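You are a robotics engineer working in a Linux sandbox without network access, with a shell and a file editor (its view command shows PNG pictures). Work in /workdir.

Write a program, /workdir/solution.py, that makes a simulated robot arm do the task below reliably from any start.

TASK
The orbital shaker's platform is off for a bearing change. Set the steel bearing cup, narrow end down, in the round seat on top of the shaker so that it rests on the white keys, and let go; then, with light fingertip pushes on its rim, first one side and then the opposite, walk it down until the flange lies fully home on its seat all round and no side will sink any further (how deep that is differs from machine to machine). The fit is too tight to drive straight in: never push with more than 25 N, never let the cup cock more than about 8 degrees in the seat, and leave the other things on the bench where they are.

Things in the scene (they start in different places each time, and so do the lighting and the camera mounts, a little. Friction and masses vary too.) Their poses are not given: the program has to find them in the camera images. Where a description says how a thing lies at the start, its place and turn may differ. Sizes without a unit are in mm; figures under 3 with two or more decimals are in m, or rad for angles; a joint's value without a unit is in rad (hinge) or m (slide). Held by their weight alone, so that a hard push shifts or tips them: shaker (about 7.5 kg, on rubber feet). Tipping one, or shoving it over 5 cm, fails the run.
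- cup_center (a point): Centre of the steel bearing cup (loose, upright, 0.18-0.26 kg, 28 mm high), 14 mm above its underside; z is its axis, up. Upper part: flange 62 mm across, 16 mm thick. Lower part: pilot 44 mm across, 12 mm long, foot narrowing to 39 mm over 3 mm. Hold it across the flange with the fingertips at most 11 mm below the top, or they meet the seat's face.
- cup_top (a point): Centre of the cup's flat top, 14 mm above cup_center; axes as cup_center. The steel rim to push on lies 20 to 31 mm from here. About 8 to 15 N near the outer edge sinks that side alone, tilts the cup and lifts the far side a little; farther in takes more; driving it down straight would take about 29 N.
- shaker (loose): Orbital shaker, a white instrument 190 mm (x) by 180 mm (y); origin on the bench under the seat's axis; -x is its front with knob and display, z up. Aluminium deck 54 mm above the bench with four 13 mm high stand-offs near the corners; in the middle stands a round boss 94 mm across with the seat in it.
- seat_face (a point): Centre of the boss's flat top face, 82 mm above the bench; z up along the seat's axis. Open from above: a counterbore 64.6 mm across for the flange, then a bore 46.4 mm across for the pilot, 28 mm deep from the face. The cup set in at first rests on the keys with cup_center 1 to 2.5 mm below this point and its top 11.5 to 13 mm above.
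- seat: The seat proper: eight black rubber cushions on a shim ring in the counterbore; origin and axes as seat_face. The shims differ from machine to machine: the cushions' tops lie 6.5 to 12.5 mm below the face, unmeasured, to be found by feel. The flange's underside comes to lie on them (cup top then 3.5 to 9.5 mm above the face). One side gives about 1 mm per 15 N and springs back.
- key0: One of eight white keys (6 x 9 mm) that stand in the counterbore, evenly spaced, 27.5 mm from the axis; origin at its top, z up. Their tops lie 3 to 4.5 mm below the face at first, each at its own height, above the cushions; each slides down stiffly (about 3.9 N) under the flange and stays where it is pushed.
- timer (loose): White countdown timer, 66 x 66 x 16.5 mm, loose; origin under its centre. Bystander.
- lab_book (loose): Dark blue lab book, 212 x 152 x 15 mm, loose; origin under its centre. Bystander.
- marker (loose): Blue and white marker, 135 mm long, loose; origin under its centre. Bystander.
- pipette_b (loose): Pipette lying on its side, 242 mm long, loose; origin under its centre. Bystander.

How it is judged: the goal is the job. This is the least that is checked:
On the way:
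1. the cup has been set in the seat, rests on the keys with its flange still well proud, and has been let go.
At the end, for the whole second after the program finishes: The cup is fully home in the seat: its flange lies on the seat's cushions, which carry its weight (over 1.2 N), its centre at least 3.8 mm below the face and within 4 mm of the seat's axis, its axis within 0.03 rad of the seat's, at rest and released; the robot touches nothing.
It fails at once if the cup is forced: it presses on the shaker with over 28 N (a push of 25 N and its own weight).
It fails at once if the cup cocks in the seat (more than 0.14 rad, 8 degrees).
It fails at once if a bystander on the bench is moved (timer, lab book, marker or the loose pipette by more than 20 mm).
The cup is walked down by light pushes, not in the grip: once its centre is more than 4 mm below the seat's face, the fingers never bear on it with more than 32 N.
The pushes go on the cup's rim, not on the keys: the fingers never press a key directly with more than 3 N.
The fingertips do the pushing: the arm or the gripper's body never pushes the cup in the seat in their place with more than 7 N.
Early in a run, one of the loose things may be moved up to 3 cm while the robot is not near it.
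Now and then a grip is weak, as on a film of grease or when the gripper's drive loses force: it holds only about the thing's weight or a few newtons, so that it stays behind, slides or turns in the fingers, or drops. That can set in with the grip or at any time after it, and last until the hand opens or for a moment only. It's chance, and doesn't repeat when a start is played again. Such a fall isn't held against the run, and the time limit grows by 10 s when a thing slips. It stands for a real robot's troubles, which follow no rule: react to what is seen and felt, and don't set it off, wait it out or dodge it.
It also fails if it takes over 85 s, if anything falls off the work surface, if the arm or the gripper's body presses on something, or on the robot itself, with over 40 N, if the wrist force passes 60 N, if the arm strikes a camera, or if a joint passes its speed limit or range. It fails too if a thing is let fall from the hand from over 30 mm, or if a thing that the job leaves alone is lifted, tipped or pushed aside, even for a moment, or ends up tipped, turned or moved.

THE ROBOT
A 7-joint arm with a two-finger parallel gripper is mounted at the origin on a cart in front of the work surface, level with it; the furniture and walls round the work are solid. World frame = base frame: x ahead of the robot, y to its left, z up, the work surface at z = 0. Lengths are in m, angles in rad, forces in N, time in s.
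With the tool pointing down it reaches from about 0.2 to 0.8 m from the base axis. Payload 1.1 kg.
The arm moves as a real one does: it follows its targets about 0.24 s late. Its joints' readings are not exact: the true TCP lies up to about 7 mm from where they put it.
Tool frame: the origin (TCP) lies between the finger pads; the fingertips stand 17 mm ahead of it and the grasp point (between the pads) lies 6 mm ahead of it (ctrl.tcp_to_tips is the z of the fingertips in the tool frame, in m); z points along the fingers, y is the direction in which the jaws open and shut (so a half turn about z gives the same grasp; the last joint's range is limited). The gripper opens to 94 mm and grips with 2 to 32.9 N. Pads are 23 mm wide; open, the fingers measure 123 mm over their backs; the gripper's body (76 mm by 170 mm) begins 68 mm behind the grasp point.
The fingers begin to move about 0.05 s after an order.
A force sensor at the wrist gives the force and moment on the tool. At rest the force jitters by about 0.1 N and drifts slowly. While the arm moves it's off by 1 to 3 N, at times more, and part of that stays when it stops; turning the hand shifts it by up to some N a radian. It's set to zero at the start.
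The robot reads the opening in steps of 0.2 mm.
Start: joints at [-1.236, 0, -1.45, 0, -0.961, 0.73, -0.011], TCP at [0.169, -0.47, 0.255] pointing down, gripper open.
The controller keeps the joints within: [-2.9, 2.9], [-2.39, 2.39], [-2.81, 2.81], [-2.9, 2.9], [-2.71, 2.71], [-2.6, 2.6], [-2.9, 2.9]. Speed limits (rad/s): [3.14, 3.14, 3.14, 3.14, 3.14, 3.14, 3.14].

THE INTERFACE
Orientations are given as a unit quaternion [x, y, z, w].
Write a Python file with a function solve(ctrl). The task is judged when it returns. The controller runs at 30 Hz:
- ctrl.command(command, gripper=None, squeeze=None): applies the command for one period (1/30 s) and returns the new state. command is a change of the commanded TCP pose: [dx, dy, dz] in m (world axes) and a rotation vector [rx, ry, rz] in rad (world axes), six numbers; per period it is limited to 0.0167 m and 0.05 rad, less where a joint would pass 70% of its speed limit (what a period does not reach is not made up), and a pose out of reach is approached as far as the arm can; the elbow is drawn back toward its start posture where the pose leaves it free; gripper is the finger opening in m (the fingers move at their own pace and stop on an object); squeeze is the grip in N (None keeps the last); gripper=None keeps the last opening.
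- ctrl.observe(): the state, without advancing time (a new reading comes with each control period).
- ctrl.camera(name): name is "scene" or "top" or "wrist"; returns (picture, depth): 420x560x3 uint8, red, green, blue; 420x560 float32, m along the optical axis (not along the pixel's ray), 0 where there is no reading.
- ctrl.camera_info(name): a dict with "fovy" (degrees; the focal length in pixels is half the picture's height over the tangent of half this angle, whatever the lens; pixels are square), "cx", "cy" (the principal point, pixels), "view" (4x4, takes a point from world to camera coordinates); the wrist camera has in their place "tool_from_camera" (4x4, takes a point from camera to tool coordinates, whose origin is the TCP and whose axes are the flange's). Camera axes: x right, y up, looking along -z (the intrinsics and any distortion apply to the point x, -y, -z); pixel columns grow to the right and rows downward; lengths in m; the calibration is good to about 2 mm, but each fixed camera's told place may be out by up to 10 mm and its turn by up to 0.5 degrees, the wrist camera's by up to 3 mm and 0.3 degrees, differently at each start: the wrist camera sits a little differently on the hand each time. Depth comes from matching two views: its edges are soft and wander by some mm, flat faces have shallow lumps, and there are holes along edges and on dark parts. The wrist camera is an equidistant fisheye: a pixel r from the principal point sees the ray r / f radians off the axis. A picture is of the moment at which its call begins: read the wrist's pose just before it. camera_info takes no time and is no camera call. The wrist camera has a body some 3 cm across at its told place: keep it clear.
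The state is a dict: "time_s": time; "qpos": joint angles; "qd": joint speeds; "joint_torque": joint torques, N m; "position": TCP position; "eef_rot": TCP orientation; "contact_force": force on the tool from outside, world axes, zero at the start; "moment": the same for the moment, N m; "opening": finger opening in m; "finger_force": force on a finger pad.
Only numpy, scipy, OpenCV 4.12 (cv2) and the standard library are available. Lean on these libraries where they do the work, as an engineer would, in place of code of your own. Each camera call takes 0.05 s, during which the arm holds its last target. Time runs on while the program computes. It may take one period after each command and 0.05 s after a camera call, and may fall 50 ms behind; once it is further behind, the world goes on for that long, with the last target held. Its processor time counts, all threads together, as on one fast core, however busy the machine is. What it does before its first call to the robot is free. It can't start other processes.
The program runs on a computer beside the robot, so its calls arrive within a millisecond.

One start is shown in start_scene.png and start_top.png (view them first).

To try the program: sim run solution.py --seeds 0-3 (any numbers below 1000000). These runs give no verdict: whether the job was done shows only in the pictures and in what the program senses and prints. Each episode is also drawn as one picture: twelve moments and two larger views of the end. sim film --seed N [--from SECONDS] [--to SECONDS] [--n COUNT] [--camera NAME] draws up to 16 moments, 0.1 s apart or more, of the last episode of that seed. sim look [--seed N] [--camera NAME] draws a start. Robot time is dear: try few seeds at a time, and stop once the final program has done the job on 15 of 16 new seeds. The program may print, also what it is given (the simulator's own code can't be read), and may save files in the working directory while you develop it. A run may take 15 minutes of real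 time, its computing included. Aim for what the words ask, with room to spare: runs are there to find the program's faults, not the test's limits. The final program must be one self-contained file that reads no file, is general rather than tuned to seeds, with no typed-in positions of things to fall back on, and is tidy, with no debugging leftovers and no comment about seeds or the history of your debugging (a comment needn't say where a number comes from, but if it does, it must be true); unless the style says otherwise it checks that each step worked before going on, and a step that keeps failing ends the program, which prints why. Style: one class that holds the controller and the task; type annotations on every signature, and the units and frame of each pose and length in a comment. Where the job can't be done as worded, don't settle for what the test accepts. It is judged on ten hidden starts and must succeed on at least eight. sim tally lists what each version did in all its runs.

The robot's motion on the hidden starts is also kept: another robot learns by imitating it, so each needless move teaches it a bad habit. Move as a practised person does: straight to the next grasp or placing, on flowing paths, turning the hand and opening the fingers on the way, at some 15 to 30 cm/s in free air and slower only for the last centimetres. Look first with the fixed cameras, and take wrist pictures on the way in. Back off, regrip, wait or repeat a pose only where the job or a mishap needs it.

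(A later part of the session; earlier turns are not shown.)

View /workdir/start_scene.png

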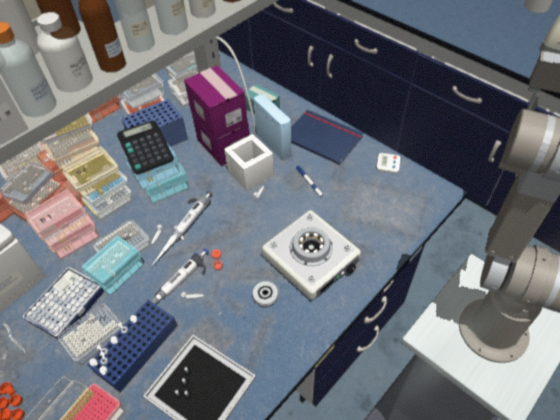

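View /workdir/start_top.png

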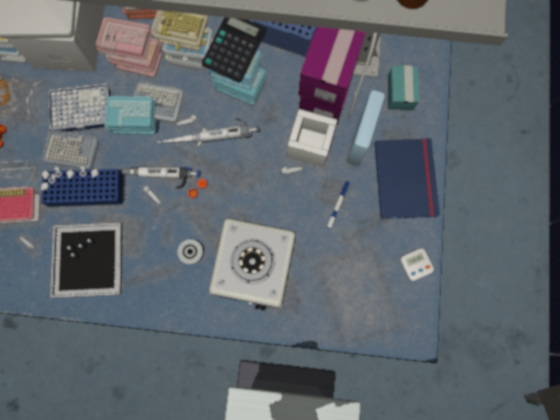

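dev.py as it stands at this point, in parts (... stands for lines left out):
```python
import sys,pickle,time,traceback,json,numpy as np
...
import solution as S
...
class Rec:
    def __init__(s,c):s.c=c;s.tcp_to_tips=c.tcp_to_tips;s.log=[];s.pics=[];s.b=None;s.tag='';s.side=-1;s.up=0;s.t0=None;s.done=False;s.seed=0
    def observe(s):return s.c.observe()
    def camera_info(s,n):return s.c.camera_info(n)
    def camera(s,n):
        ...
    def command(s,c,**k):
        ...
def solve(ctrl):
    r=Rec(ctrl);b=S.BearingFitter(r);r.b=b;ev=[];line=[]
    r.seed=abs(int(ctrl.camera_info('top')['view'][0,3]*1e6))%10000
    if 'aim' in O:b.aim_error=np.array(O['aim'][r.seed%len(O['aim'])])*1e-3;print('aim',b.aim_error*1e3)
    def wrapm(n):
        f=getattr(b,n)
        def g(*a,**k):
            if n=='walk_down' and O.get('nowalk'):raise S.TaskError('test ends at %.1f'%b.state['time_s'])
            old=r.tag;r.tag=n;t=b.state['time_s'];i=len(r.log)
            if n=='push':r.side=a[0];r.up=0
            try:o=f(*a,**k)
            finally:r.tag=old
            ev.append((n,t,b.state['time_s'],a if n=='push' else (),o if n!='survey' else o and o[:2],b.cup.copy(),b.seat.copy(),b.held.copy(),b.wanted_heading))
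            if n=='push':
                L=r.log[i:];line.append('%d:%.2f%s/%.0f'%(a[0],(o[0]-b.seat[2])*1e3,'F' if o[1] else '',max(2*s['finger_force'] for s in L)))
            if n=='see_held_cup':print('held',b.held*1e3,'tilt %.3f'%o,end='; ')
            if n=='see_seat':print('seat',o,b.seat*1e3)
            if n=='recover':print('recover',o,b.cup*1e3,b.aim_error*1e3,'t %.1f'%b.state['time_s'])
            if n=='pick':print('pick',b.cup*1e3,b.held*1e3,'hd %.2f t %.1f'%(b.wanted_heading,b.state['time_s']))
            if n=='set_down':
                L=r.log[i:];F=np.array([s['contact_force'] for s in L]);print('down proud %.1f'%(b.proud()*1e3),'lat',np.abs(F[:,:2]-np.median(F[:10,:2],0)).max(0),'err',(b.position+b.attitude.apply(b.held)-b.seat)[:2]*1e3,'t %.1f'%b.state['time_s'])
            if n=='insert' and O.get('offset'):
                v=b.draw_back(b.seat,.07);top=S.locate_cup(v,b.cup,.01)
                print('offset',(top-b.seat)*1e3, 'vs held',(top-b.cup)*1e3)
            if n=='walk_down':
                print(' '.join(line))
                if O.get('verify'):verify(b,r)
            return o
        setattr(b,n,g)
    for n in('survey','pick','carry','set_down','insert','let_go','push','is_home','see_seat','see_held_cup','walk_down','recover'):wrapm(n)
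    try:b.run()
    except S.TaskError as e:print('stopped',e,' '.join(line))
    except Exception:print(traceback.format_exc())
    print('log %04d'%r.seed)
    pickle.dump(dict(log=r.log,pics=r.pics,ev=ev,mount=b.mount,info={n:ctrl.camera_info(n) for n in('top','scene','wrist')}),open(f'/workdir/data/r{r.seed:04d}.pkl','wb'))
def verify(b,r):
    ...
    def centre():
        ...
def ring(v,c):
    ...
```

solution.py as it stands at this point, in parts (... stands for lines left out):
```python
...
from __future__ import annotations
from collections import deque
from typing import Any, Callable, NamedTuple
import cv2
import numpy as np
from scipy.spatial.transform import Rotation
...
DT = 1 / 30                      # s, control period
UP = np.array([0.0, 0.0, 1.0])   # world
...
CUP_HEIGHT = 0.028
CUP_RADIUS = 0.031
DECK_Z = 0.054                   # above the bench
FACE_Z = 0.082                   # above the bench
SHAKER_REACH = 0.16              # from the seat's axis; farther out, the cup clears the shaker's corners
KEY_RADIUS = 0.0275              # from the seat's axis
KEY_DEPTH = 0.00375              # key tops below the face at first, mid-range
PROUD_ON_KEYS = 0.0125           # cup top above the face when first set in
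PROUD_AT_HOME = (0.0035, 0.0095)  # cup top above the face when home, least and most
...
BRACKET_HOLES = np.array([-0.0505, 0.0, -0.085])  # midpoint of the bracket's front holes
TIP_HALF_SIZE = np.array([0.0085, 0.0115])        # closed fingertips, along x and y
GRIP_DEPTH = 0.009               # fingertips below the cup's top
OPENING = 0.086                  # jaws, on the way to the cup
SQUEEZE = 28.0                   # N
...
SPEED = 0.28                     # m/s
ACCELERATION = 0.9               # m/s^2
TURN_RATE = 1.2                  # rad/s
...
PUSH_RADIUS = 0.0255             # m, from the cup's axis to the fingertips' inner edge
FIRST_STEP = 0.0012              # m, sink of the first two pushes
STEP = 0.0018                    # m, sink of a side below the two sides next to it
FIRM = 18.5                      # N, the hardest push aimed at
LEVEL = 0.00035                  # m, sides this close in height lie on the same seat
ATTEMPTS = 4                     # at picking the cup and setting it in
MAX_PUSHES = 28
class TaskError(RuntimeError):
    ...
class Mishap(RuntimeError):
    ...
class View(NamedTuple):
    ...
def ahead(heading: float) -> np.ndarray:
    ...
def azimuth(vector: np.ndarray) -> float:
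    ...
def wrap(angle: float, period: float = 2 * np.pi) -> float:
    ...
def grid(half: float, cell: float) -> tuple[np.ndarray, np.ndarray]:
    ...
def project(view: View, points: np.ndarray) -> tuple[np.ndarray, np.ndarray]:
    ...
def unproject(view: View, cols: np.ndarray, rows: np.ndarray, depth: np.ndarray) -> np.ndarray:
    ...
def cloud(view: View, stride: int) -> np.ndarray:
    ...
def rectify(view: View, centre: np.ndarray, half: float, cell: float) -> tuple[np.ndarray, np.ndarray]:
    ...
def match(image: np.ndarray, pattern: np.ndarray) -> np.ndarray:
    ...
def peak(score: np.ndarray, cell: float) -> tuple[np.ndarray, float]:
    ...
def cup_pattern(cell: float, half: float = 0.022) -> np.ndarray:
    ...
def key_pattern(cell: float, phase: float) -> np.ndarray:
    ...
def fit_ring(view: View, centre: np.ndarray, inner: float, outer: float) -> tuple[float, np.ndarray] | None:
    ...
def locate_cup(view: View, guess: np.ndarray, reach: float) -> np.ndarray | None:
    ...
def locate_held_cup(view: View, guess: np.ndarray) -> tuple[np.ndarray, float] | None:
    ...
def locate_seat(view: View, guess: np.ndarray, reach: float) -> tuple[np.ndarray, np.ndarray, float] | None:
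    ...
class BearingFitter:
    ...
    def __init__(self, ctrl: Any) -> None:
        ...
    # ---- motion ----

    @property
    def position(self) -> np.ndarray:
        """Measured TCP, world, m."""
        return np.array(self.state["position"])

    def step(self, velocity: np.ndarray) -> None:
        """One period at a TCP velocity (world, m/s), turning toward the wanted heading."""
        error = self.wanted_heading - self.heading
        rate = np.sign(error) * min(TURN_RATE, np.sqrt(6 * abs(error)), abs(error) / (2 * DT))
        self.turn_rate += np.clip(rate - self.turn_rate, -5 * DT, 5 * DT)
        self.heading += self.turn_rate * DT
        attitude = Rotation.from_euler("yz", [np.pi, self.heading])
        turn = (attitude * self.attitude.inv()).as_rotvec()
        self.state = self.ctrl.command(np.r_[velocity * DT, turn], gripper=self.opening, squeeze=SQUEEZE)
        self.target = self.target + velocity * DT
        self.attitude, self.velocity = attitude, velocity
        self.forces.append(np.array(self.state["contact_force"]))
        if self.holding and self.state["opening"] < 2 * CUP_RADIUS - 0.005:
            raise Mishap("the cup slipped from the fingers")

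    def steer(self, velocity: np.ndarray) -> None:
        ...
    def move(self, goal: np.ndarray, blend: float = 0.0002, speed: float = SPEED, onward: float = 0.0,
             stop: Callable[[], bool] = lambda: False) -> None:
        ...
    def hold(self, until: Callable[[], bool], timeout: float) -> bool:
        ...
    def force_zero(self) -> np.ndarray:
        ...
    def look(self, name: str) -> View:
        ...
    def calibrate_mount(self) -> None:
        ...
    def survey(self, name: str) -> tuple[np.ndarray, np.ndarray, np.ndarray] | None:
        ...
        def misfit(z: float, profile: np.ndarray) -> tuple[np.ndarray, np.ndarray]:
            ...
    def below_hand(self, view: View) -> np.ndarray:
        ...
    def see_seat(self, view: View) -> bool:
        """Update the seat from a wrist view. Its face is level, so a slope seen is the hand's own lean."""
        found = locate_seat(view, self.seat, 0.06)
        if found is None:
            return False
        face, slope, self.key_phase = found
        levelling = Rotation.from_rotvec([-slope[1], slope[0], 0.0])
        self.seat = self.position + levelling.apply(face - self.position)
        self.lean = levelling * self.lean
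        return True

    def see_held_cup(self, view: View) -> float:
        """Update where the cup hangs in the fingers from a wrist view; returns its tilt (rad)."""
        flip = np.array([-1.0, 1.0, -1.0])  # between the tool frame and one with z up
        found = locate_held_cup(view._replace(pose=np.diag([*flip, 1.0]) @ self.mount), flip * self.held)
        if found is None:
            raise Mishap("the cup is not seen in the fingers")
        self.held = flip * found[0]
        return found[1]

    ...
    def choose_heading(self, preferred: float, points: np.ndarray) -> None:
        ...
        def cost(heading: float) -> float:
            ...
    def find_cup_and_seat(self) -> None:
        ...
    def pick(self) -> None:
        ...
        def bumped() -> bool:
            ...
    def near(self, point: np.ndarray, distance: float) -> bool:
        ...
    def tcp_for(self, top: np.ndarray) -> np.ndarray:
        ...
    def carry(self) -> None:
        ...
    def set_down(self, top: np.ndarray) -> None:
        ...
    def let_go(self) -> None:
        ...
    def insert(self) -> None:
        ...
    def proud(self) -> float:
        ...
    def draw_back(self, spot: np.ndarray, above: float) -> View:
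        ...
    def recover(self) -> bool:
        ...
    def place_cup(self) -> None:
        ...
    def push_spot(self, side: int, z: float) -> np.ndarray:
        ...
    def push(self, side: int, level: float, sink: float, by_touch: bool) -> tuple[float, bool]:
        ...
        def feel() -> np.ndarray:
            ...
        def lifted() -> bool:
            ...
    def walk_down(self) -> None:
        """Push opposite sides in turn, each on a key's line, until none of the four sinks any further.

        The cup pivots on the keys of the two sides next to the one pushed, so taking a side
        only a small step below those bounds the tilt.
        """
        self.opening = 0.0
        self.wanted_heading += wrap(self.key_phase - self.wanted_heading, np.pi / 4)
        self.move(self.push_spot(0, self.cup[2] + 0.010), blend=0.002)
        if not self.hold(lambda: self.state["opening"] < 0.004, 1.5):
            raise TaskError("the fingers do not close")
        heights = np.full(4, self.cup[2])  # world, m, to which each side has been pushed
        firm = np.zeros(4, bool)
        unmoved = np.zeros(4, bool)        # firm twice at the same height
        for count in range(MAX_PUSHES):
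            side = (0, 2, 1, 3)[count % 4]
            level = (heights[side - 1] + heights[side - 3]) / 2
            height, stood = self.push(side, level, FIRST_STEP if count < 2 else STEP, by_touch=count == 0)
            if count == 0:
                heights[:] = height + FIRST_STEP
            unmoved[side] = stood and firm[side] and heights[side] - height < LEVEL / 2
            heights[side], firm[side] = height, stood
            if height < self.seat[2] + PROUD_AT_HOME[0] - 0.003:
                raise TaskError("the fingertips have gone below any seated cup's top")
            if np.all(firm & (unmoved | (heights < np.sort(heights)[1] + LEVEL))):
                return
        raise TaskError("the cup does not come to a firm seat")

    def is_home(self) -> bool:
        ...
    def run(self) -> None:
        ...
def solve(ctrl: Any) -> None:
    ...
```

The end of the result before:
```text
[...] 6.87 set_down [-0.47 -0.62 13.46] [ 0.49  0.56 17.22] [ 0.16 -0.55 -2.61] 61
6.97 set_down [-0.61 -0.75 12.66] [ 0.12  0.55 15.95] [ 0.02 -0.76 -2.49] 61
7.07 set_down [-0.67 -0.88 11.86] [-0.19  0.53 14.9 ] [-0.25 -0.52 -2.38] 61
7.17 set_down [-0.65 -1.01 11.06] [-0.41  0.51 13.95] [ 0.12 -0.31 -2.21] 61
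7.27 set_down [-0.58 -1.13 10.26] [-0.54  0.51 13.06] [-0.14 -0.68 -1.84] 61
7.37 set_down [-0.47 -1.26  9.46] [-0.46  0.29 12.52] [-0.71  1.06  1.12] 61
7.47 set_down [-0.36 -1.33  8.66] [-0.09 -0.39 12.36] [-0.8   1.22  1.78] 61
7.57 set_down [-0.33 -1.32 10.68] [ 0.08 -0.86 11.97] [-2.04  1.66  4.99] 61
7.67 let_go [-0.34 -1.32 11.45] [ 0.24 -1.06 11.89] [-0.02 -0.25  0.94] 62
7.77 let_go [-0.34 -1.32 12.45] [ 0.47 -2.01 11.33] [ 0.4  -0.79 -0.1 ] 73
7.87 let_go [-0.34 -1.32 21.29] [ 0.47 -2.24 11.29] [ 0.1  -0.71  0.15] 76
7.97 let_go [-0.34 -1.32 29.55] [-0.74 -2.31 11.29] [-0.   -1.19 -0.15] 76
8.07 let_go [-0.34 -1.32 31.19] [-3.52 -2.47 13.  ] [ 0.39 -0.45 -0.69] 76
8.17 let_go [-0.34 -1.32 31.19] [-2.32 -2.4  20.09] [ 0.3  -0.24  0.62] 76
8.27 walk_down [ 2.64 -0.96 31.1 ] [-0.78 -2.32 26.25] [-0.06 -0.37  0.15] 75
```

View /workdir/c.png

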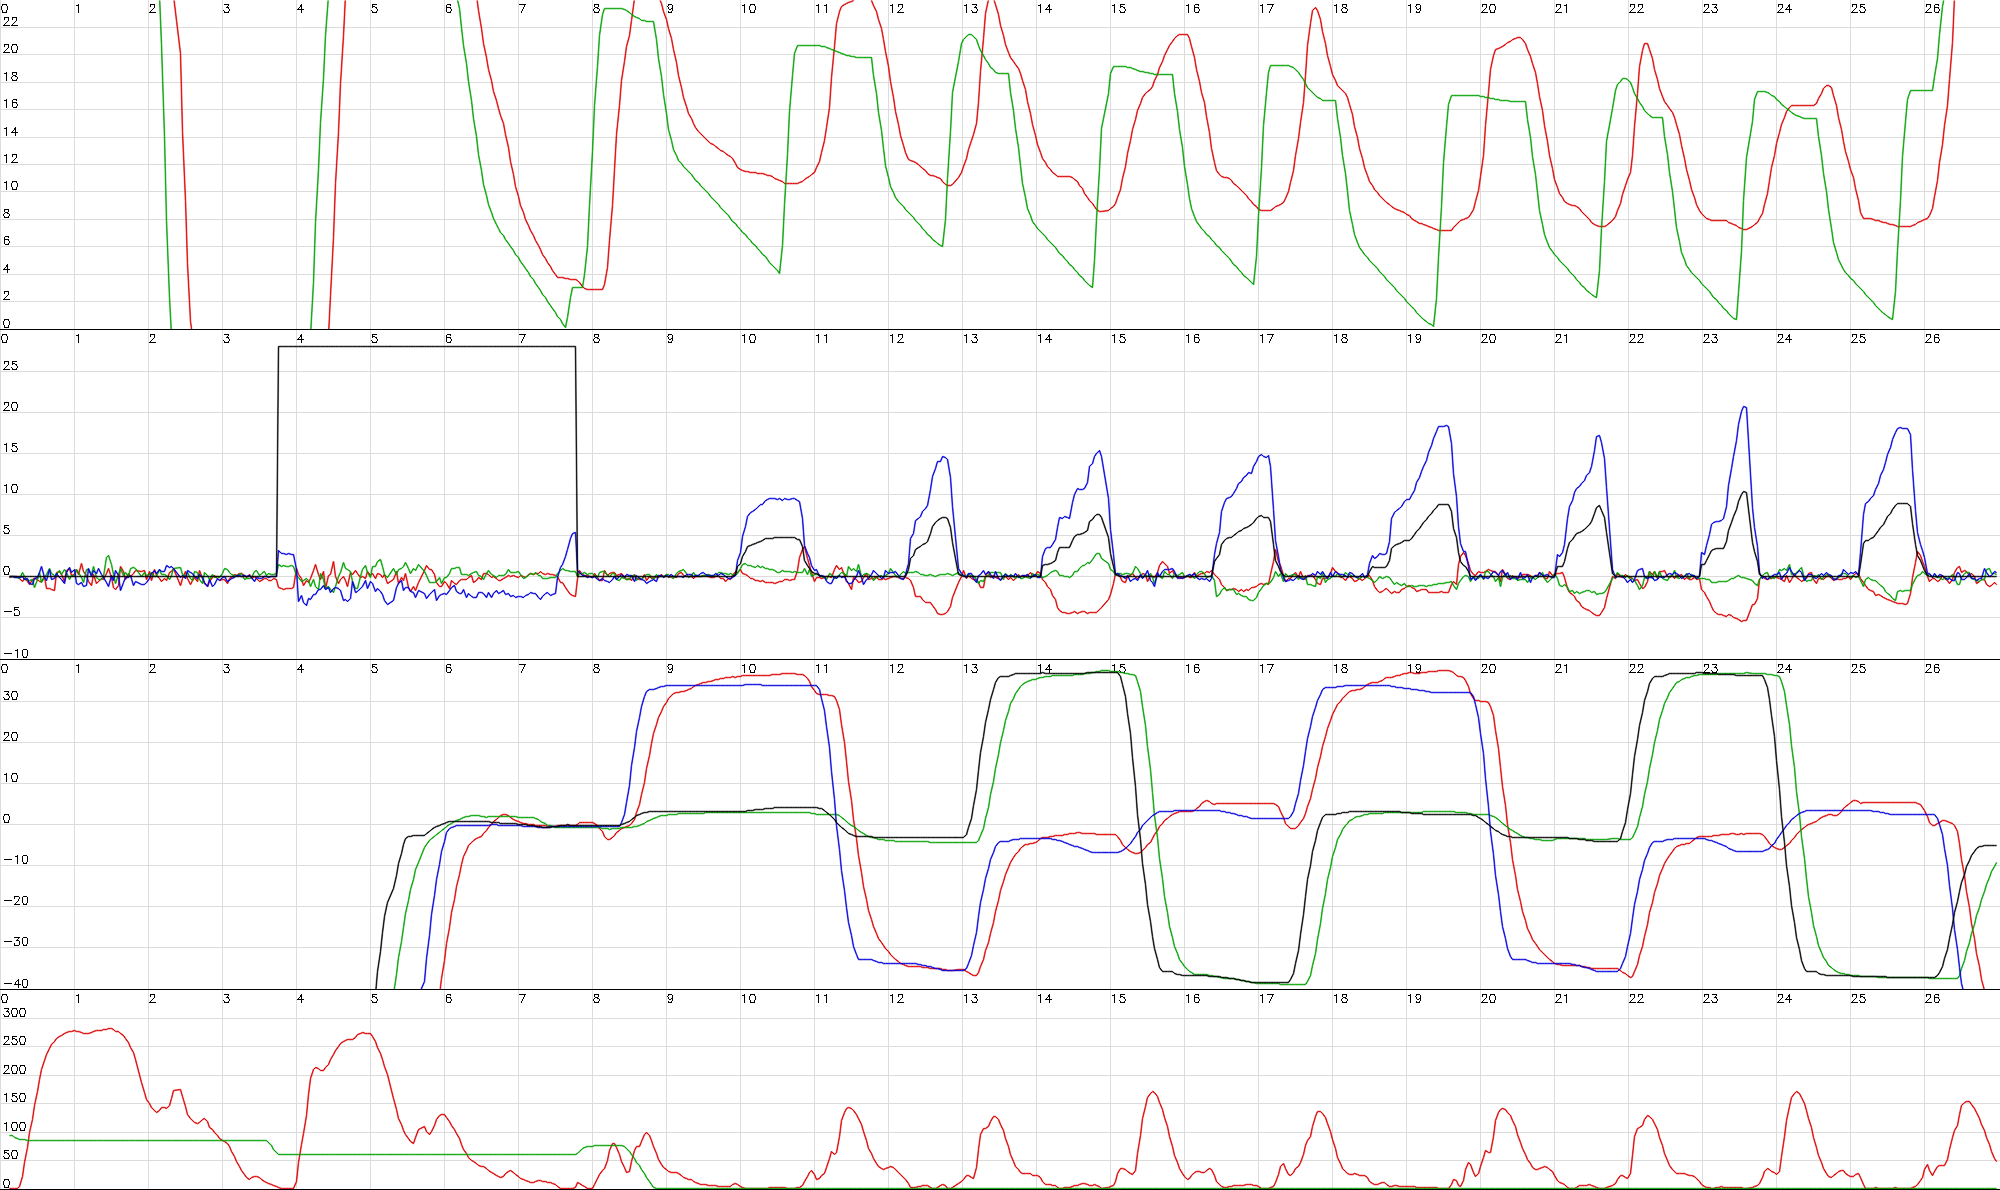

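```bash
cd /workdir; python3 - <<'E'
s=open('solution.py').read()
def rep(a,b):
    global s
    assert s.count(a)==1,a
    s=s.replace(a,b)
rep('''            height, stood = self.push(side, level, FIRST_STEP if count < 2 else STEP, by_touch=count == 0)
            if count == 0:
                heights[:] = height + FIRST_STEP
''','''            height, stood = self.push(side, level, FIRST_STEP if count < 2 else STEP, by_touch=count < 2)
''')
rep('''            if height < self.seat[2] + PROUD_AT_HOME[0] - 0.003:
                raise TaskError("the fingertips have gone below any seated cup's top")
''','''            if count < 2:  # the other two sides lie between the heights at which these were met
                heights[[1, 3]] = heights[[0, side]].mean() + FIRST_STEP
            if height < self.seat[2] - 0.002:
                raise TaskError("the fingertips have gone below the seat's face without meeting the cup")
''')
rep('''        if found is None:
            raise Mishap("the cup is not seen in the fingers")
        self.held = flip * found[0]
        return found[1]
''','''        if found is not None:
            self.held = flip * found[0]
            return found[1]
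        if self.state["finger_force"] < 1.0:
            raise Mishap("the cup is neither seen nor felt in the fingers")
        return 0.0
''')
rep("returns its tilt (rad).\"\"\"\n        flip","returns the tilt seen (rad).\"\"\"\n        flip")
open('solution.py','w').write(s)
s=open('dev.py').read()
s=s.replace("    def wrapm(n):","""    if O.get('fake')=='tilt':
        f0=b.see_held_cup;cnt=[0]
        def f1(v):
            cnt[0]+=1;t=f0(v);return .1 if cnt[0]<3 else t
        b.see_held_cup=f1
    if O.get('fake')=='blind':
        l0=S.locate_cup;S.locate_cup=lambda v,g,reach:None if reach>.1 else l0(v,g,reach)
    def wrapm(n):""")
open('dev.py','w').write(s)
E
echo '{"nowalk":1,"fake":"tilt"}' > opt.json; sim run dev.py --seeds 23
echo '{"tilt":1,"fake":"blind","slip":[[0.2,1]]}' > opt.json; sim run dev.py --seeds 24; cat solution.py
```

```text
seed 23: ran (21.62 s)
  peaks (forces smoothed over 0.04 s; joint_speed as a share of its limit): {'wrist_N': 6.82, 'joint_speed': 0.28}
  printed:
    pick [508.59 370.01  26.66] [ 1.34 -0.    9.84] hd -0.17 t 5.4
    held [ 0.13 -0.21  8.79] tilt 0.100; seat True [560.7  -12.88  81.53]
    held [ 0.16 -0.26  8.85] tilt 0.100; seat True [560.94 -13.01  81.55]
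    down proud -53.8 lat [1.08 1.51] err [-51.85 382.29] t 11.4
    12.0 s: the cup turned in the fingers
    recover False [509.49 368.09  27.1 ] [0. 0. 0.] t 13.2
    pick [509.43 368.37  27.17] [ 1.13 -0.    9.43] hd 0.11 t 15.3
    held [ 1.46 -0.27  9.01] tilt 0.004; seat True [560.8  -12.67  81.54]
    held [ 1.36 -0.28  8.92] tilt 0.003; seat True [561.04 -12.86  81.51]
    down proud 12.9 lat [2.9  1.01] err [-0.43 -0.01] t 19.7
    stopped test ends at 20.3 
    log 8769
seed 23 drawn, picture: /workdir/pics/film_35_23.png
1 run
seed 24: ran (35.55 s)
  peaks (forces smoothed over 0.04 s; joint_speed as a share of its limit): {'wrist_N': 20.4, 'joint_speed': 0.34}
  printed:
    pick [404.22 315.24  26.88] [ 0.52 -0.    8.58] hd -0.07 t 5.3
    inject 5.5333000000000006 1
    6.0 s: the cup slipped from the fingers
    recover False [393.37 331.3   28.  ] [0. 0. 0.] t 8.5
    pick [401.4  312.38  26.96] [ 0.55 -0.    8.61] hd -0.10 t 11.5
    held [-0.23 -0.15  8.19] tilt 0.008; seat True [474.81 -30.91  81.36]
    held [-0.22 -0.14  8.16] tilt 0.006; seat True [475.14 -30.86  81.59]
    down proud 12.4 lat [3.26 1.01] err [-0.28 -0.54] t 15.7
       tilt [24.44 -6.53] top 12.1
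       tilt [-25.25 -70.77] top 11.2
       tilt [4.05 4.38] top 9.2
       tilt [-1.78 -5.69] top 9.0
    0:10.57/10 2:10.43/14 1:8.66/13 3:8.68/14 0:7.60F/18 2:7.99F/20 1:8.06F/19 3:7.99F/20
    cup top 9.2 mm above the face, tilt 0.002 rad
    the cup is home
    log 3508
seed 24 drawn, picture: /workdir/pics/film_36_24.png
1 run
"""Set the bearing cup in the shaker's seat and walk it home with fingertip pushes.

Lengths are in m, angles in rad, forces in N and times in s. Poses are in the world
(base) frame unless a comment says "tool frame". The hand always points straight down;
its "heading" is the world azimuth of the side that carries the camera (tool -x).
"""
from __future__ import annotations

from collections import deque
from typing import Any, Callable, NamedTuple

import cv2
import numpy as np
from scipy.spatial.transform import Rotation

cv2.setNumThreads(1)

DT = 1 / 30                      # s, control period
UP = np.array([0.0, 0.0, 1.0])   # world

# The cup and the seat, m.
CUP_HEIGHT = 0.028
CUP_RADIUS = 0.031
DECK_Z = 0.054                   # above the bench
FACE_Z = 0.082                   # above the bench
SHAKER_REACH = 0.16              # from the seat's axis; farther out, the cup clears the shaker's corners
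KEY_RADIUS = 0.0275              # from the seat's axis
KEY_DEPTH = 0.00375              # key tops below the face at first, mid-range
PROUD_ON_KEYS = 0.0125           # cup top above the face when first set in
PROUD_AT_HOME = (0.0035, 0.0095)  # cup top above the face when home, least and most

# The hand, m, tool frame.
BRACKET_HOLES = np.array([-0.0505, 0.0, -0.085])  # midpoint of the bracket's front holes
TIP_HALF_SIZE = np.array([0.0085, 0.0115])        # closed fingertips, along x and y
GRIP_DEPTH = 0.009               # fingertips below the cup's top
OPENING = 0.086                  # jaws, on the way to the cup
SQUEEZE = 28.0                   # N

# Free motion.
SPEED = 0.28                     # m/s
ACCELERATION = 0.9               # m/s^2
TURN_RATE = 1.2                  # rad/s

# Walking the cup down.
PUSH_RADIUS = 0.0255             # m, from the cup's axis to the fingertips' inner edge
FIRST_STEP = 0.0012              # m, sink of the first two pushes
STEP = 0.0018                    # m, sink of a side below the two sides next to it
FIRM = 18.5                      # N, the hardest push aimed at
LEVEL = 0.00035                  # m, sides this close in height lie on the same seat

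ATTEMPTS = 4                     # at picking the cup and setting it in
MAX_PUSHES = 28


class TaskError(RuntimeError):
    """A step failed and cannot be made good."""


class Mishap(RuntimeError):
    """The cup did not get into the seat this time; it is worth finding it and trying again."""


class View(NamedTuple):
    """One picture and the camera that took it."""

    shade: np.ndarray    # logarithm of the brightness, so that shadows keep their contrast
    depth: np.ndarray    # m along the optical axis, 0 without a reading
    pose: np.ndarray     # 4x4, camera to world, m
    focal: float         # pixels
    centre: np.ndarray   # principal point (column, row), pixels
    fisheye: bool


def ahead(heading: float) -> np.ndarray:
    """Horizontal unit vector (world) at an azimuth in rad."""
    return np.array([np.cos(heading), np.sin(heading), 0.0])


def azimuth(vector: np.ndarray) -> float:
    """Azimuth in rad of a world vector."""
    return float(np.arctan2(vector[1], vector[0]))


def wrap(angle: float, period: float = 2 * np.pi) -> float:
    """The angle in rad brought within half a period of zero."""
    return (angle + period / 2) % period - period / 2


def grid(half: float, cell: float) -> tuple[np.ndarray, np.ndarray]:
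    """x and y offsets in m of a square grid; rows run along x, columns along y."""
    steps = np.arange(-round(half / cell), round(half / cell) + 1, dtype=np.float32) * cell
    x, y = np.meshgrid(steps, steps, indexing="ij")
    return x, y


def project(view: View, points: np.ndarray) -> tuple[np.ndarray, np.ndarray]:
    """Columns and rows at which world points (m) appear."""
    local = (points - view.pose[:3, 3]) @ view.pose[:3, :3]
    off_axis = np.hypot(local[..., 0], local[..., 1]) + 1e-9
    if view.fisheye:
        scale = view.focal * np.arctan2(off_axis, -local[..., 2]) / off_axis
    else:
        scale = view.focal / -local[..., 2]
    return ((view.centre[0] + scale * local[..., 0]).astype(np.float32),
            (view.centre[1] - scale * local[..., 1]).astype(np.float32))


def unproject(view: View, cols: np.ndarray, rows: np.ndarray, depth: np.ndarray) -> np.ndarray:
    """World points (m) of pixels at given depths (m)."""
    x, y = (cols - view.centre[0]) / view.focal, (view.centre[1] - rows) / view.focal
    if view.fisheye:
        angle = np.hypot(x, y) + 1e-9
        x, y = x * np.tan(angle) / angle, y * np.tan(angle) / angle
    return np.stack([x * depth, y * depth, -depth], -1) @ view.pose[:3, :3].T + view.pose[:3, 3]


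def cloud(view: View, stride: int) -> np.ndarray:
    """World points (m) of every `stride`-th pixel that has a depth reading."""
    rows, cols = np.mgrid[:view.depth.shape[0]:stride, :view.depth.shape[1]:stride]
    depth = cv2.medianBlur(view.depth, 5)[::stride, ::stride]
    return unproject(view, cols, rows, depth)[depth > 0]


def rectify(view: View, centre: np.ndarray, half: float, cell: float) -> tuple[np.ndarray, np.ndarray]:
    """Resample a view on a level grid about `centre` (world, m).

    Returns the shade and the world height (m, NaN without a reading) of what is seen there.
    """
    x, y = grid(half, cell)
    cols, rows = project(view, centre + np.stack([x, y, np.zeros_like(x)], -1))
    shade = cv2.remap(view.shade, cols, rows, cv2.INTER_LINEAR, borderMode=cv2.BORDER_REPLICATE)
    depth = cv2.remap(view.depth, cols, rows, cv2.INTER_NEAREST)
    height = np.where(depth > 0, unproject(view, cols, rows, depth)[..., 2], np.nan)
    return shade, height.astype(np.float32)


def match(image: np.ndarray, pattern: np.ndarray) -> np.ndarray:
    """Normalised correlation of a pattern centred on each cell; -1 where it does not fit."""
    score = cv2.matchTemplate(image, pattern.astype(np.float32), cv2.TM_CCOEFF_NORMED)
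    return np.pad(score, len(pattern) // 2, constant_values=-1.0)


def peak(score: np.ndarray, cell: float) -> tuple[np.ndarray, float]:
    """Offset (world, m) of the best score from the grid's centre, to part of a cell, and that score."""
    row, col = np.unravel_index(np.argmax(score[1:-1, 1:-1]), np.subtract(score.shape, 2))
    patch = score[row:row + 3, col:col + 3]
    shift = [np.clip((c - a) / (2 * (2 * b - a - c) + 1e-9), -0.5, 0.5) for a, b, c in (patch[:, 1], patch[1])]
    offset = (np.array([row, col]) + 1 + shift - len(score) // 2) * cell
    return np.append(offset, 0.0), float(patch[1, 1])


def cup_pattern(cell: float, half: float = 0.022) -> np.ndarray:
    """The middle of the cup's top from above (cell and half size in m): steel, with a dark bore and seal."""
    radius = np.hypot(*grid(half, cell))
    edges = np.array([0.008, 0.0125, 0.0182])  # m
    return np.interp(radius, (edges[:, None] + [-cell / 2, cell / 2]).ravel(), [0, 1, 1, 0, 0, 1]).astype(np.float32)


def key_pattern(cell: float, phase: float) -> np.ndarray:
    """The eight white keys from above, the first at azimuth `phase` (rad)."""
    x, y = grid(0.032, cell)
    radius, angle = np.hypot(x, y), wrap(np.arctan2(y, x) - phase, np.pi / 4)
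    inside = np.minimum(0.003 - abs(radius * np.cos(angle) - KEY_RADIUS), 0.0045 - abs(radius * np.sin(angle)))
    keys = np.clip(inside / cell + 0.5, 0, 1)
    band = np.clip((0.003 - abs(radius - KEY_RADIUS)) / cell + 0.5, 0, 1)
    return keys - band * keys.sum() / band.sum()


def fit_ring(view: View, centre: np.ndarray, inner: float, outer: float) -> tuple[float, np.ndarray] | None:
    """Fit a plane to the ring between two radii (m) about `centre` (world, m).

    Returns its world height (m) at the centre and its slopes along x and y, or None if it is not seen.
    """
    x, y = grid(outer, 0.001)
    height = rectify(view, centre, outer, 0.001)[1]
    ring = (np.hypot(x, y) > inner) & (np.hypot(x, y) < outer)
    seen = ring & (abs(height - centre[2]) < 0.014)
    if seen.sum() < 0.5 * ring.sum():
        return None
    basis, z = np.c_[np.ones(seen.sum()), x[seen], y[seen]], height[seen]
    plane = np.array([np.median(z), 0.0, 0.0])
    for tolerance in (0.005, 0.002, 0.0015):  # m
        close = abs(basis @ plane - z) < tolerance
        plane = np.linalg.lstsq(basis[close], z[close], rcond=None)[0]
    return float(plane[0]), plane[1:]


def locate_cup(view: View, guess: np.ndarray, reach: float) -> np.ndarray | None:
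    """Centre of the cup's top (world, m) in a wrist view, within `reach` (m) of a guess."""
    top = guess.copy()
    for cell, search in ((0.001, reach), (0.0005, 0.006)):
        shade = rectify(view, top, search + 0.023, cell)[0]
        offset, score = peak(match(shade, cup_pattern(cell)), cell)
        top += offset
        rim = fit_ring(view, top, 0.020, 0.027)
        if rim is None:
            return None
        top += (top - view.pose[:3, 3]) * (rim[0] - top[2]) / (top[2] - view.pose[2, 3])
    return top if score > 0.65 else None


def locate_held_cup(view: View, guess: np.ndarray) -> tuple[np.ndarray, float] | None:
    """Centre of the held cup's top (m) and its tilt between the jaws (rad), from the part beside the bracket.

    The view's pose, the guess and the result are in a level frame whose y is the jaws' direction.
    """
    cell, half = 0.0005, 0.028
    x, y = grid(half, cell)
    radius = np.hypot(x, y)
    height = rectify(view, guess, half, cell)[1]
    rim = (abs(radius - 0.023) < 0.004) & (abs(height - guess[2]) < 0.012)
    if rim.sum() < 200:
        return None
    slope, z = np.polyfit(x[rim], height[rim], 1)
    top = np.append(guess[:2], z)
    shade, height = rectify(view, top, half, cell)
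    hidden = cv2.dilate((height > z + 0.02).astype(np.uint8), np.ones((3, 3), np.uint8))
    mask = ((hidden == 0) & (radius < 0.024)).astype(np.float32)
    score = cv2.matchTemplate(cup_pattern(cell, half + 0.004), shade, cv2.TM_CCOEFF_NORMED, mask=mask)
    offset, best = peak(np.nan_to_num(score, posinf=0.0, neginf=0.0), cell)
    return (top - offset if best > 0.7 else top), abs(float(slope))


def locate_seat(view: View, guess: np.ndarray, reach: float) -> tuple[np.ndarray, np.ndarray, float] | None:
    """Centre of the seat's face (world, m), its slopes along x and y and a key's azimuth (rad).

    The wrist view is searched within `reach` (m) of a guess (world, m).
    """
    cell = 0.002
    height = rectify(view, guess, reach + 0.056, cell)[1]
    level = (abs(height - guess[2]) < 0.012).astype(np.float32)
    radius = np.hypot(*grid(0.054, cell))
    offset, score = peak(match(level, ((radius > 0.028) & (radius < 0.047))), cell)
    face = guess + offset
    ring = fit_ring(view, face, 0.036, 0.043)
    if score < 0.5 or ring is None:
        return None
    face += (face - view.pose[:3, 3]) * (ring[0] - face[2]) / (face[2] - view.pose[2, 3])
    cell = 0.0005
    x, y = grid(0.038, cell)
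    on_keys = abs(np.hypot(x, y) - KEY_RADIUS) < 0.002
    harmonic = np.exp(8j * np.arctan2(y[on_keys], x[on_keys]))
    for _ in range(2):
        shade = rectify(view, face - KEY_DEPTH * UP, 0.038, cell)[0]
        phase = float(np.angle((shade[on_keys] - shade[on_keys].mean()) @ harmonic)) / 8
        offset, score = peak(match(shade, key_pattern(cell, phase)), cell)
        face += offset
    return (face, ring[1], phase) if score > 0.2 else None


class BearingFitter:
    """The controller and the task: pick the cup, set it in the seat, walk it home."""

    def __init__(self, ctrl: Any) -> None:
        self.ctrl = ctrl
        self.state: dict[str, Any] = ctrl.observe()
        self.tips: float = ctrl.tcp_to_tips                # m, fingertips below the TCP
        self.target = np.array(self.state["position"])     # commanded TCP, world, m
        self.attitude = Rotation.from_quat(self.state["eef_rot"])  # commanded, tool to world
        self.heading = azimuth(-self.attitude.as_matrix()[:, 0])   # commanded, rad
        self.wanted_heading = self.heading                 # rad
        self.turn_rate = 0.0                               # commanded, rad/s
        self.velocity = np.zeros(3)                        # commanded, world, m/s
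        self.opening = OPENING                             # commanded, m
        self.forces: deque[np.ndarray] = deque(maxlen=6)   # latest wrist forces, world, N
        self.mount = np.array(ctrl.camera_info("wrist")["tool_from_camera"])  # camera to tool, m
        self.lean = Rotation.identity()                    # of the hand beyond what the joints tell, world
        self.cup = np.zeros(3)                             # centre of the cup's top, world, m
        self.seat = np.zeros(3)                            # centre of the seat's face, world, m
        self.key_phase = 0.0                               # azimuth of a key, rad
        self.held = np.zeros(3)                            # centre of the held cup's top, tool frame, m
        self.holding = False
        self.aim_error = np.zeros(3)                       # by which the cup has missed the seat, world, m

    # ---- motion ----

    @property
    def position(self) -> np.ndarray:
< truncated lines 317-467 >
        # middle ahead of the TCP, half length, half width, underside above the fingertips (m).
        boxes = ((0.0, 0.012, OPENING / 2 + 0.015, 0.0), (0.0, 0.02, 0.085, 0.06),
                 (0.0, 0.038, 0.085, 0.079), (0.06, 0.035, 0.035, 0.095))

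        def cost(heading: float) -> float:
            """Turn away from the preferred heading (rad), less a reward for clearance."""
            along, across = points @ ahead(heading), points @ ahead(heading + np.pi / 2)
            gaps = [np.maximum.reduce([abs(along - middle) - length, abs(across) - width,
                                       underside - points[:, 2]]).min(initial=0.015)
                    for middle, length, width, underside in boxes]
            return abs(heading - preferred) - 150 * min(gaps)

        headings = preferred + np.radians(np.arange(-90, 91, 10))
        self.wanted_heading = float(min(headings[abs(headings - azimuth(self.cup)) < 2.2], key=cost))

    def find_cup_and_seat(self) -> None:
        """Survey with the fixed cameras and plan a grasp whose camera side faces the seat."""
        found = self.survey("top") or self.survey("scene")
        if found is None:
            raise TaskError("the fixed cameras do not find an upright cup and the shaker")
        self.cup, self.seat, points = found
        radial = azimuth(self.cup)
        self.choose_heading(radial + np.clip(wrap(azimuth(self.seat - self.cup) - radial), -0.8, 0.8), points)

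    def pick(self) -> None:
        """Come in from behind the cup, so that the wrist camera sees it, and grip its flange."""
        self.opening = OPENING
        seen = False
        for back, above in ((0.050, 0.135), (0.030, 0.060)):  # m, TCP from the cup's top
            self.move(self.cup - back * ahead(self.wanted_heading) + above * UP, blend=0.005, onward=0.11)
            view = self.look("wrist")
            top = locate_cup(view, self.cup, 0.06)
            if top is not None:
                self.cup, seen = top, True
                self.choose_heading(self.wanted_heading, self.below_hand(view))
        if not seen:
            raise Mishap("the wrist camera does not find the cup")

        def bumped() -> bool:
            """Whether a finger has met something on the way down."""
            return self.state["finger_force"] > 3.0

        grip = self.cup + (self.tips - GRIP_DEPTH) * UP
        self.move(grip + 0.030 * UP, blend=0.010, onward=0.06, stop=bumped)
        self.hold(lambda: abs(self.wanted_heading - self.heading) < 0.05, 2.0)
        self.move(grip - 0.001 * UP, speed=0.10, stop=bumped)
        self.hold(lambda: np.linalg.norm(self.position - grip) < 0.003 or bumped(), 0.6)
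        if bumped():
            raise Mishap("a finger met something beside the cup")
        self.opening = 0.045
        firm = self.hold(lambda: self.state["finger_force"] > 0.7 * SQUEEZE, 0.8)
        if not firm or abs(self.state["opening"] - 2 * CUP_RADIUS) > 0.003:
            raise Mishap("no firm grip across the flange")
        self.held = self.attitude.inv().apply(self.cup - self.position) * [1, 0, 1]  # the jaws centre it in y
        self.holding = True

    def near(self, point: np.ndarray, distance: float) -> bool:
        """Whether the TCP is horizontally within `distance` (m) of a world point (m)."""
        return bool(np.hypot(*(self.position - point)[:2]) < distance)

    def tcp_for(self, top: np.ndarray) -> np.ndarray:
        """The TCP (world, m) that brings the centre of the held cup's top to `top` (world, m)."""
        return top - Rotation.from_euler("yz", [np.pi, self.wanted_heading]).apply(self.held)

    def carry(self) -> None:
        """Lift the cup and bring it over the seat, looking at the seat and the grip on the way in."""
        start = self.cup.copy()
        clear = (CUP_HEIGHT + 0.025) * UP  # of the cup's top over the face
        offset = (start - self.seat) * [1, 1, 0]
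        shaker_edge = self.seat + clear + offset * SHAKER_REACH / max(np.linalg.norm(offset), SHAKER_REACH)
        self.move(self.target + 0.045 * UP, blend=0.015, onward=0.15)
        self.move(self.tcp_for(shaker_edge), blend=0.03, onward=0.2)
        seen = False
        for back, above in ((0.070, 0.005), (0.040, -0.003)):  # m, the cup behind the seat and above `clear`
            self.move(self.tcp_for(self.seat + clear + above * UP - back * ahead(self.wanted_heading)),
                      blend=0.004, onward=0.08)
            view = self.look("wrist")
            tilt = self.see_held_cup(view)
            if self.see_seat(view):
                seen = True
                self.wanted_heading += wrap(self.key_phase - self.wanted_heading, np.pi / 4)
        if tilt > 0.07 or not seen:
            self.move(self.tcp_for(self.seat + clear + offset), blend=0.015, onward=0.1)
            self.move(self.tcp_for(start + 0.025 * UP), blend=0.005, onward=0.04)
            self.set_down(start)
            self.let_go()
            raise Mishap("the cup turned in the fingers" if seen else "the wrist camera does not find the seat")
        self.move(self.tcp_for(self.seat - self.aim_error + (CUP_HEIGHT + 0.010) * UP), blend=0.004, onward=0.02)

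    def set_down(self, top: np.ndarray) -> None:
        """Lower the held cup, its top toward `top` (world, m), until its weight is borne."""
        aim = self.tcp_for(top)
        zero = self.force_zero()
        trim = np.zeros(3)  # world, m: makes up for the friction in the arm's joints
        while self.position[2] > aim[2] - 0.004 and self.state["contact_force"][2] - zero[2] < 4.5:
            if self.near(aim, 0.002):
                trim = np.clip(trim + 0.08 * (aim - self.position) * [1, 1, 0], -0.002, 0.002)
            velocity = 10 * (aim + trim - self.target)
            velocity[2] = -np.clip(5 * (self.target[2] - aim[2] - 0.002), 0.008, 0.04)
            self.steer(velocity)
        self.move(np.append(self.target[:2], self.position[2]), blend=0.001)

    def let_go(self) -> None:
        """Open the jaws and lift the fingertips clear of the cup."""
        self.cup = self.position + self.attitude.apply(self.held)
        self.holding, self.opening = False, 0.076
        self.hold(lambda: self.state["opening"] > 0.066, 0.6)
        self.move(np.append(self.target[:2], self.cup[2] + self.tips + 0.012), blend=0.002)
        self.hold(lambda: self.position[2] - self.tips > self.cup[2] + 0.002, 0.6)

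    def insert(self) -> None:
        """Set the held cup on the keys and let go; by its height it must have entered the counterbore."""
        self.set_down(self.seat - self.aim_error + PROUD_ON_KEYS * UP)
        if abs(self.proud() - PROUD_ON_KEYS) > 0.0025:
            self.see_held_cup(self.look("wrist"))
        self.let_go()
        if abs(self.cup[2] - self.seat[2] - PROUD_ON_KEYS) > 0.0025:
            raise Mishap("the cup did not come to rest on the keys")

    def proud(self) -> float:
        """How far (m) the held cup's top stands above the seat's face."""
        return float(self.position[2] - self.held[2] - self.seat[2])

    def draw_back(self, spot: np.ndarray, above: float) -> View:
        """Rise `above` (m) a spot (world, m), draw back until the wrist camera sees it and look."""
        away = spot - 0.055 * ahead(self.wanted_heading) + above * UP
        if away[2] > self.target[2]:
            self.move(np.append(self.target[:2], away[2]), blend=0.035, onward=0.1)
        self.move(away)
        self.hold(lambda: np.linalg.norm(self.position - away) < 0.008, 0.6)
        return self.look("wrist")

    def recover(self) -> bool:
        """Open the hand and find the cup again; True if it has come to lie on the keys."""
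        self.holding, self.opening = False, OPENING
        spot = np.append(self.position[:2], self.seat[2])
        view = self.draw_back(spot, 0.08 if self.position[2] < self.seat[2] else 0.12)
        bench = self.seat[2] - FACE_Z
        for support in (0.0, DECK_Z, FACE_Z - 0.008):  # m above the bench, under the cup's foot
            top = locate_cup(view, np.append(spot[:2], bench + support + CUP_HEIGHT), 0.14)
            if top is not None:
                break
        else:
            self.move(self.target * [0.6, 0.6, 0] + 0.25 * UP)  # out of the fixed cameras' way
            self.find_cup_and_seat()
            return False
        self.cup = top
        miss = (top - self.seat) * [1, 1, 0]
        if np.linalg.norm(miss) < 0.005:
            rim = fit_ring(view, top, 0.019, 0.027)
            if top[2] - self.seat[2] < PROUD_ON_KEYS + 0.0012 and np.linalg.norm(rim[1]) < 0.05:
                return True
            self.aim_error += miss
        self.choose_heading(self.wanted_heading, self.below_hand(view))
        return False

    def place_cup(self) -> None:
        """Get the cup onto the keys, trying again after a mishap."""
        for _ in range(ATTEMPTS):
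            try:
                self.pick()
                self.carry()
                self.insert()
                return
            except Mishap as mishap:
                print(f"{self.state['time_s']:.1f} s: {mishap}")
                if self.recover():
                    return
        raise TaskError(f"the cup is not in the seat after {ATTEMPTS} attempts")

    # ---- walking it down ----

    def push_spot(self, side: int, z: float) -> np.ndarray:
        """The TCP (world, m) with the fingertips at world height z (m) over one of the rim's four sides."""
        outward = ahead(self.wanted_heading + side * np.pi / 2)
        spot = self.seat + (PUSH_RADIUS + TIP_HALF_SIZE[side % 2]) * outward
        return np.append(spot[:2], z + self.tips)

    def push(self, side: int, level: float, sink: float, by_touch: bool) -> tuple[float, bool]:
        """Hop over to one side, press it down to `sink` (m) below `level` (world height, m) and lift off.

        With `by_touch` the level is only a guess, and is replaced by the height at which the rim is met.
        Returns the lowest height of the fingertips (world, m) and whether the side stood firm.
        """
        self.move(self.push_spot(side, level + 0.008), blend=0.003)
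        spot = self.push_spot(side, level + 0.001 if by_touch else level - sink)
        self.hold(lambda: self.near(spot, 0.012), 0.5)
        zero = self.force_zero()
        heights: list[float] = [self.position[2]] * 3  # TCP, world, m
        loads: list[float] = [0.0] * 3                 # N

        def feel() -> np.ndarray:
            """Note the height and the load; returns the force on the hand (world, N)."""
            force = self.state["contact_force"] - zero
            heights.append(self.position[2])
            loads.append(max(force[2], 2 * self.state["finger_force"]))
            return force

        for _ in range(round(4 / DT)):
            force = feel()
            if by_touch and loads[-1] > 2.0:
                spot[2], by_touch = heights[-1] - sink, False
            # The arm answers late, so the last three periods' change is counted as still to come.
            if loads[-1] + np.clip(loads[-1] - loads[-4], 0, 2.5) > FIRM:
                break
            if not by_touch and heights[-1] - min(heights[-4] - heights[-1], 0.0005) < spot[2]:
                break
            velocity = 0.0015 * force if loads[-1] > 2.5 else 10 * (spot - self.target)
            creep = np.clip(0.0008 * (FIRM - loads[-1]), 0.003, 0.006)  # m/s
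            velocity[2] = -np.clip(8 * (self.target[2] - spot[2] + 0.002), creep, 0.04)
            self.step(velocity)
        else:
            raise TaskError("a push neither sinks the cup nor meets it")

        def lifted() -> bool:
            """Whether the fingertips are off the rim."""
            feel()
            return heights[-1] > min(heights) + 0.001

        self.velocity = 0.03 * UP
        self.move(np.append(self.target[:2], heights[-1] + 0.009), blend=0.002, onward=0.05, stop=lifted)
        self.hold(lifted, 0.6)
        return min(heights) - self.tips, max(loads) > FIRM - 2

    def walk_down(self) -> None:
        """Push opposite sides in turn, each on a key's line, until none of the four sinks any further.

        The cup pivots on the keys of the two sides next to the one pushed, so taking a side
        only a small step below those bounds the tilt.
        """
        self.opening = 0.0
        self.wanted_heading += wrap(self.key_phase - self.wanted_heading, np.pi / 4)
        self.move(self.push_spot(0, self.cup[2] + 0.010), blend=0.002)
        if not self.hold(lambda: self.state["opening"] < 0.004, 1.5):
            raise TaskError("the fingers do not close")
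        heights = np.full(4, self.cup[2])  # world, m, to which each side has been pushed
        firm = np.zeros(4, bool)
        unmoved = np.zeros(4, bool)        # firm twice at the same height
        for count in range(MAX_PUSHES):
            side = (0, 2, 1, 3)[count % 4]
            level = (heights[side - 1] + heights[side - 3]) / 2
            height, stood = self.push(side, level, FIRST_STEP if count < 2 else STEP, by_touch=count < 2)
            unmoved[side] = stood and firm[side] and heights[side] - height < LEVEL / 2
            heights[side], firm[side] = height, stood
            if count < 2:  # the other two sides lie between the heights at which these were met
                heights[[1, 3]] = heights[[0, side]].mean() + FIRST_STEP
            if height < self.seat[2] - 0.002:
                raise TaskError("the fingertips have gone below the seat's face without meeting the cup")
            if np.all(firm & (unmoved | (heights < np.sort(heights)[1] + LEVEL))):
                return
        raise TaskError("the cup does not come to a firm seat")

    def is_home(self) -> bool:
        """Draw back and check that the cup lies level and low enough in the seat."""
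        view = self.draw_back(self.seat, 0.07)
        top = locate_cup(view, self.seat + np.mean(PROUD_AT_HOME) * UP, 0.012)
        rim = None if top is None else fit_ring(view, top, 0.019, 0.027)
        face = fit_ring(view, self.seat, 0.037, 0.044)
        if rim is None or face is None:
            raise TaskError("the cup is not seen in the seat")
        proud, tilt = rim[0] - face[0], np.linalg.norm(rim[1] - face[1])
        print(f"cup top {1000 * proud:.1f} mm above the face, tilt {tilt:.3f} rad")
        self.cup = top
        return bool(proud < PROUD_AT_HOME[1] + 0.0008 and tilt < 0.025)

    def run(self) -> None:
        """Do the whole job."""
        self.calibrate_mount()
        self.find_cup_and_seat()
        self.place_cup()
        for _ in range(2):
            self.walk_down()
            if self.is_home():
                print("the cup is home")
                return
        raise TaskError("the cup stands firm but does not look home")


def solve(ctrl: Any) -> None:
    """Entry point."""
    try:
        BearingFitter(ctrl).run()
    except TaskError as error:
        print(f"stopped: {error}")
```

```bash
cd /workdir; python3 - <<'E'
s=open('solution.py').read()
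def rep(a,b):
    global s
    assert s.count(a)==1,a
    s=s.replace(a,b)
rep("if by_touch and loads[-1] > 2.0:",'if by_touch and self.state["finger_force"] > 1.0:')
rep('''            loads.append(max(force[2], 2 * self.state["finger_force"]))
''','''            loads.append(max(force[2], 2 * self.state["finger_force"]))  # each pad reads half the push
''')
rep("self.move(self.target * [0.6, 0.6, 0] + 0.25 * UP)","self.move(0.3 * ahead(azimuth(self.target)) + 0.25 * UP)")
rep("            if top[2] - self.seat[2] < PROUD_ON_KEYS + 0.0012 and np.linalg.norm(rim[1]) < 0.05:",
    "            if rim and rim[0] - self.seat[2] < PROUD_ON_KEYS + 0.0012 and np.linalg.norm(rim[1]) < 0.05:")
near='''    def near(self, point: np.ndarray, distance: float) -> bool:
        """Whether the TCP is horizontally within `distance` (m) of a world point (m)."""
        return bool(np.hypot(*(self.position - point)[:2]) < distance)

'''
rep(near,'');rep("    def step(self",near+"    def step(self")
rep('''            velocity = 0.0015 * force if''','''            # Sideways the hand makes for the spot, and once on the rim gives way to drag.
            velocity = 0.0015 * force if''')
rep('''            creep = np.clip(''','''            # Downward the target runs 2 mm past the spot, which the arm's give takes up, then creeps on.
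            creep = np.clip(''')
rep('''heights < np.sort(heights)[1] + LEVEL))):
''','''heights < np.sort(heights)[1] + LEVEL))):
                print(f"all sides stand firm after {count + 1} pushes")
''')
rep('''(base) frame unless a comment says "tool frame". The hand always points straight down;
its "heading" is the world azimuth of the side that carries the camera (tool -x).
''','''(base) frame unless a comment names another. The hand always points straight down;
its "heading" is the world azimuth of the side that carries the camera (tool -x).

The fixed cameras give rough places and the wrist camera refines them on the way in.
A cup that slips is picked up again if it lands upright; otherwise the program stops.
''')
rep('''    edges = np.array([0.008, 0.0125, 0.0182])  # m
    return np.interp(radius, (edges[:, None] + [-cell / 2, cell / 2]).ravel(), [0, 1, 1, 0, 0, 1]).astype(np.float32)''','''    edges = np.array([0.008, 0.0125, 0.0182])  # radii, m
    ramps = (edges[:, None] + [-cell / 2, cell / 2]).ravel()
    return np.interp(radius, ramps, [0, 1, 1, 0, 0, 1]).astype(np.float32)''')
rep('''within `reach` (m) of a guess."""''','''within `reach` (m) of a guess (world, m)."""''')
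rep('''# of the cup's top over the face
        offset = (start - self.seat) * [1, 1, 0]
''','''# m, the cup's top over the face
        offset = (start - self.seat) * [1, 1, 0]  # world, m
''')
rep("        start = self.cup.copy()\n","        start = self.cup.copy()  # world, m\n")
rep("        grip = self.cup + (self.tips - GRIP_DEPTH) * UP\n","        grip = self.cup + (self.tips - GRIP_DEPTH) * UP  # TCP, world, m\n")
rep("        aim = self.tcp_for(top)\n","        aim = self.tcp_for(top)  # TCP, world, m\n")
rep("* ahead(self.wanted_heading) + above * UP\n        if away","* ahead(self.wanted_heading) + above * UP  # TCP, world, m\n        if away")
rep("        bench = self.seat[2] - FACE_Z\n","        bench = self.seat[2] - FACE_Z  # world height, m\n")
rep("        miss = (top - self.seat) * [1, 1, 0]\n","        miss = (top - self.seat) * [1, 1, 0]  # world, m\n")
rep("heights[side - 3]) / 2\n","heights[side - 3]) / 2  # of the two sides next to it\n")
open('solution.py','w').write(s)
E
awk 'length>120' solution.py; sim run solution.py --seeds 100-103; sim run solution.py --seeds 104-107
```

```text
seed 100: ran (34.05 s)
  peaks (forces smoothed over 0.04 s; joint_speed as a share of its limit): {'wrist_N': 20.3, 'joint_speed': 0.29}
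  printed:
    all sides stand firm after 11 pushes
    cup top 5.8 mm above the face, tilt 0.002 rad
    the cup is home
seed 101: ran (29.92 s)
  peaks (forces smoothed over 0.04 s; joint_speed as a share of its limit): {'wrist_N': 20.71, 'joint_speed': 0.29}
  printed:
    all sides stand firm after 8 pushes
    cup top 9.1 mm above the face, tilt 0.003 rad
    the cup is home
seed 102: ran (32.75 s)
  peaks (forces smoothed over 0.04 s; joint_speed as a share of its limit): {'wrist_N': 21.65, 'joint_speed': 0.31}
  printed:
    all sides stand firm after 10 pushes
    cup top 6.1 mm above the face, tilt 0.002 rad
    the cup is home
seed 103: ran (40.68 s)
  peaks (forces smoothed over 0.04 s; joint_speed as a share of its limit): {'wrist_N': 20.3, 'joint_speed': 0.21}
  printed:
    all sides stand firm after 14 pushes
    cup top 3.9 mm above the face, tilt 0.002 rad
    the cup is home
seed 100 drawn, picture: /workdir/pics/film_40_100.png
seed 101 drawn, picture: /workdir/pics/film_40_101.png
seed 102 drawn, picture: /workdir/pics/film_40_102.png
seed 103 drawn, picture: /workdir/pics/film_40_103.png
4 run
seed 104: ran (36.18 s)
  peaks (forces smoothed over 0.04 s; joint_speed as a share of its limit): {'wrist_N': 21.53, 'joint_speed': 0.23}
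  printed:
    all sides stand firm after 12 pushes
    cup top 4.4 mm above the face, tilt 0.003 rad
    the cup is home
seed 105: ran (29.12 s)
  peaks (forces smoothed over 0.04 s; joint_speed as a share of its limit): {'wrist_N': 22.02, 'joint_speed': 0.3}
  printed:
    all sides stand firm after 8 pushes
    cup top 7.7 mm above the face, tilt 0.005 rad
    the cup is home
seed 106: ran (40.68 s)
  peaks (forces smoothed over 0.04 s; joint_speed as a share of its limit): {'wrist_N': 19.28, 'joint_speed': 0.2}
  printed:
    all sides stand firm after 14 pushes
    cup top 3.9 mm above the face, tilt 0.001 rad
    the cup is home
seed 107: ran (29.28 s)
  peaks (forces smoothed over 0.04 s; joint_speed as a share of its limit): {'wrist_N': 22.08, 'joint_speed': 0.25}
  printed:
    all sides stand firm after 8 pushes
    cup top 8.7 mm above the face, tilt 0.002 rad
    the cup is home
seed 104 drawn, picture: /workdir/pics/film_44_104.png
seed 105 drawn, picture: /workdir/pics/film_44_105.png
seed 106 drawn, picture: /workdir/pics/film_44_106.png
seed 107 drawn, picture: /workdir/pics/film_44_107.png
4 run
```

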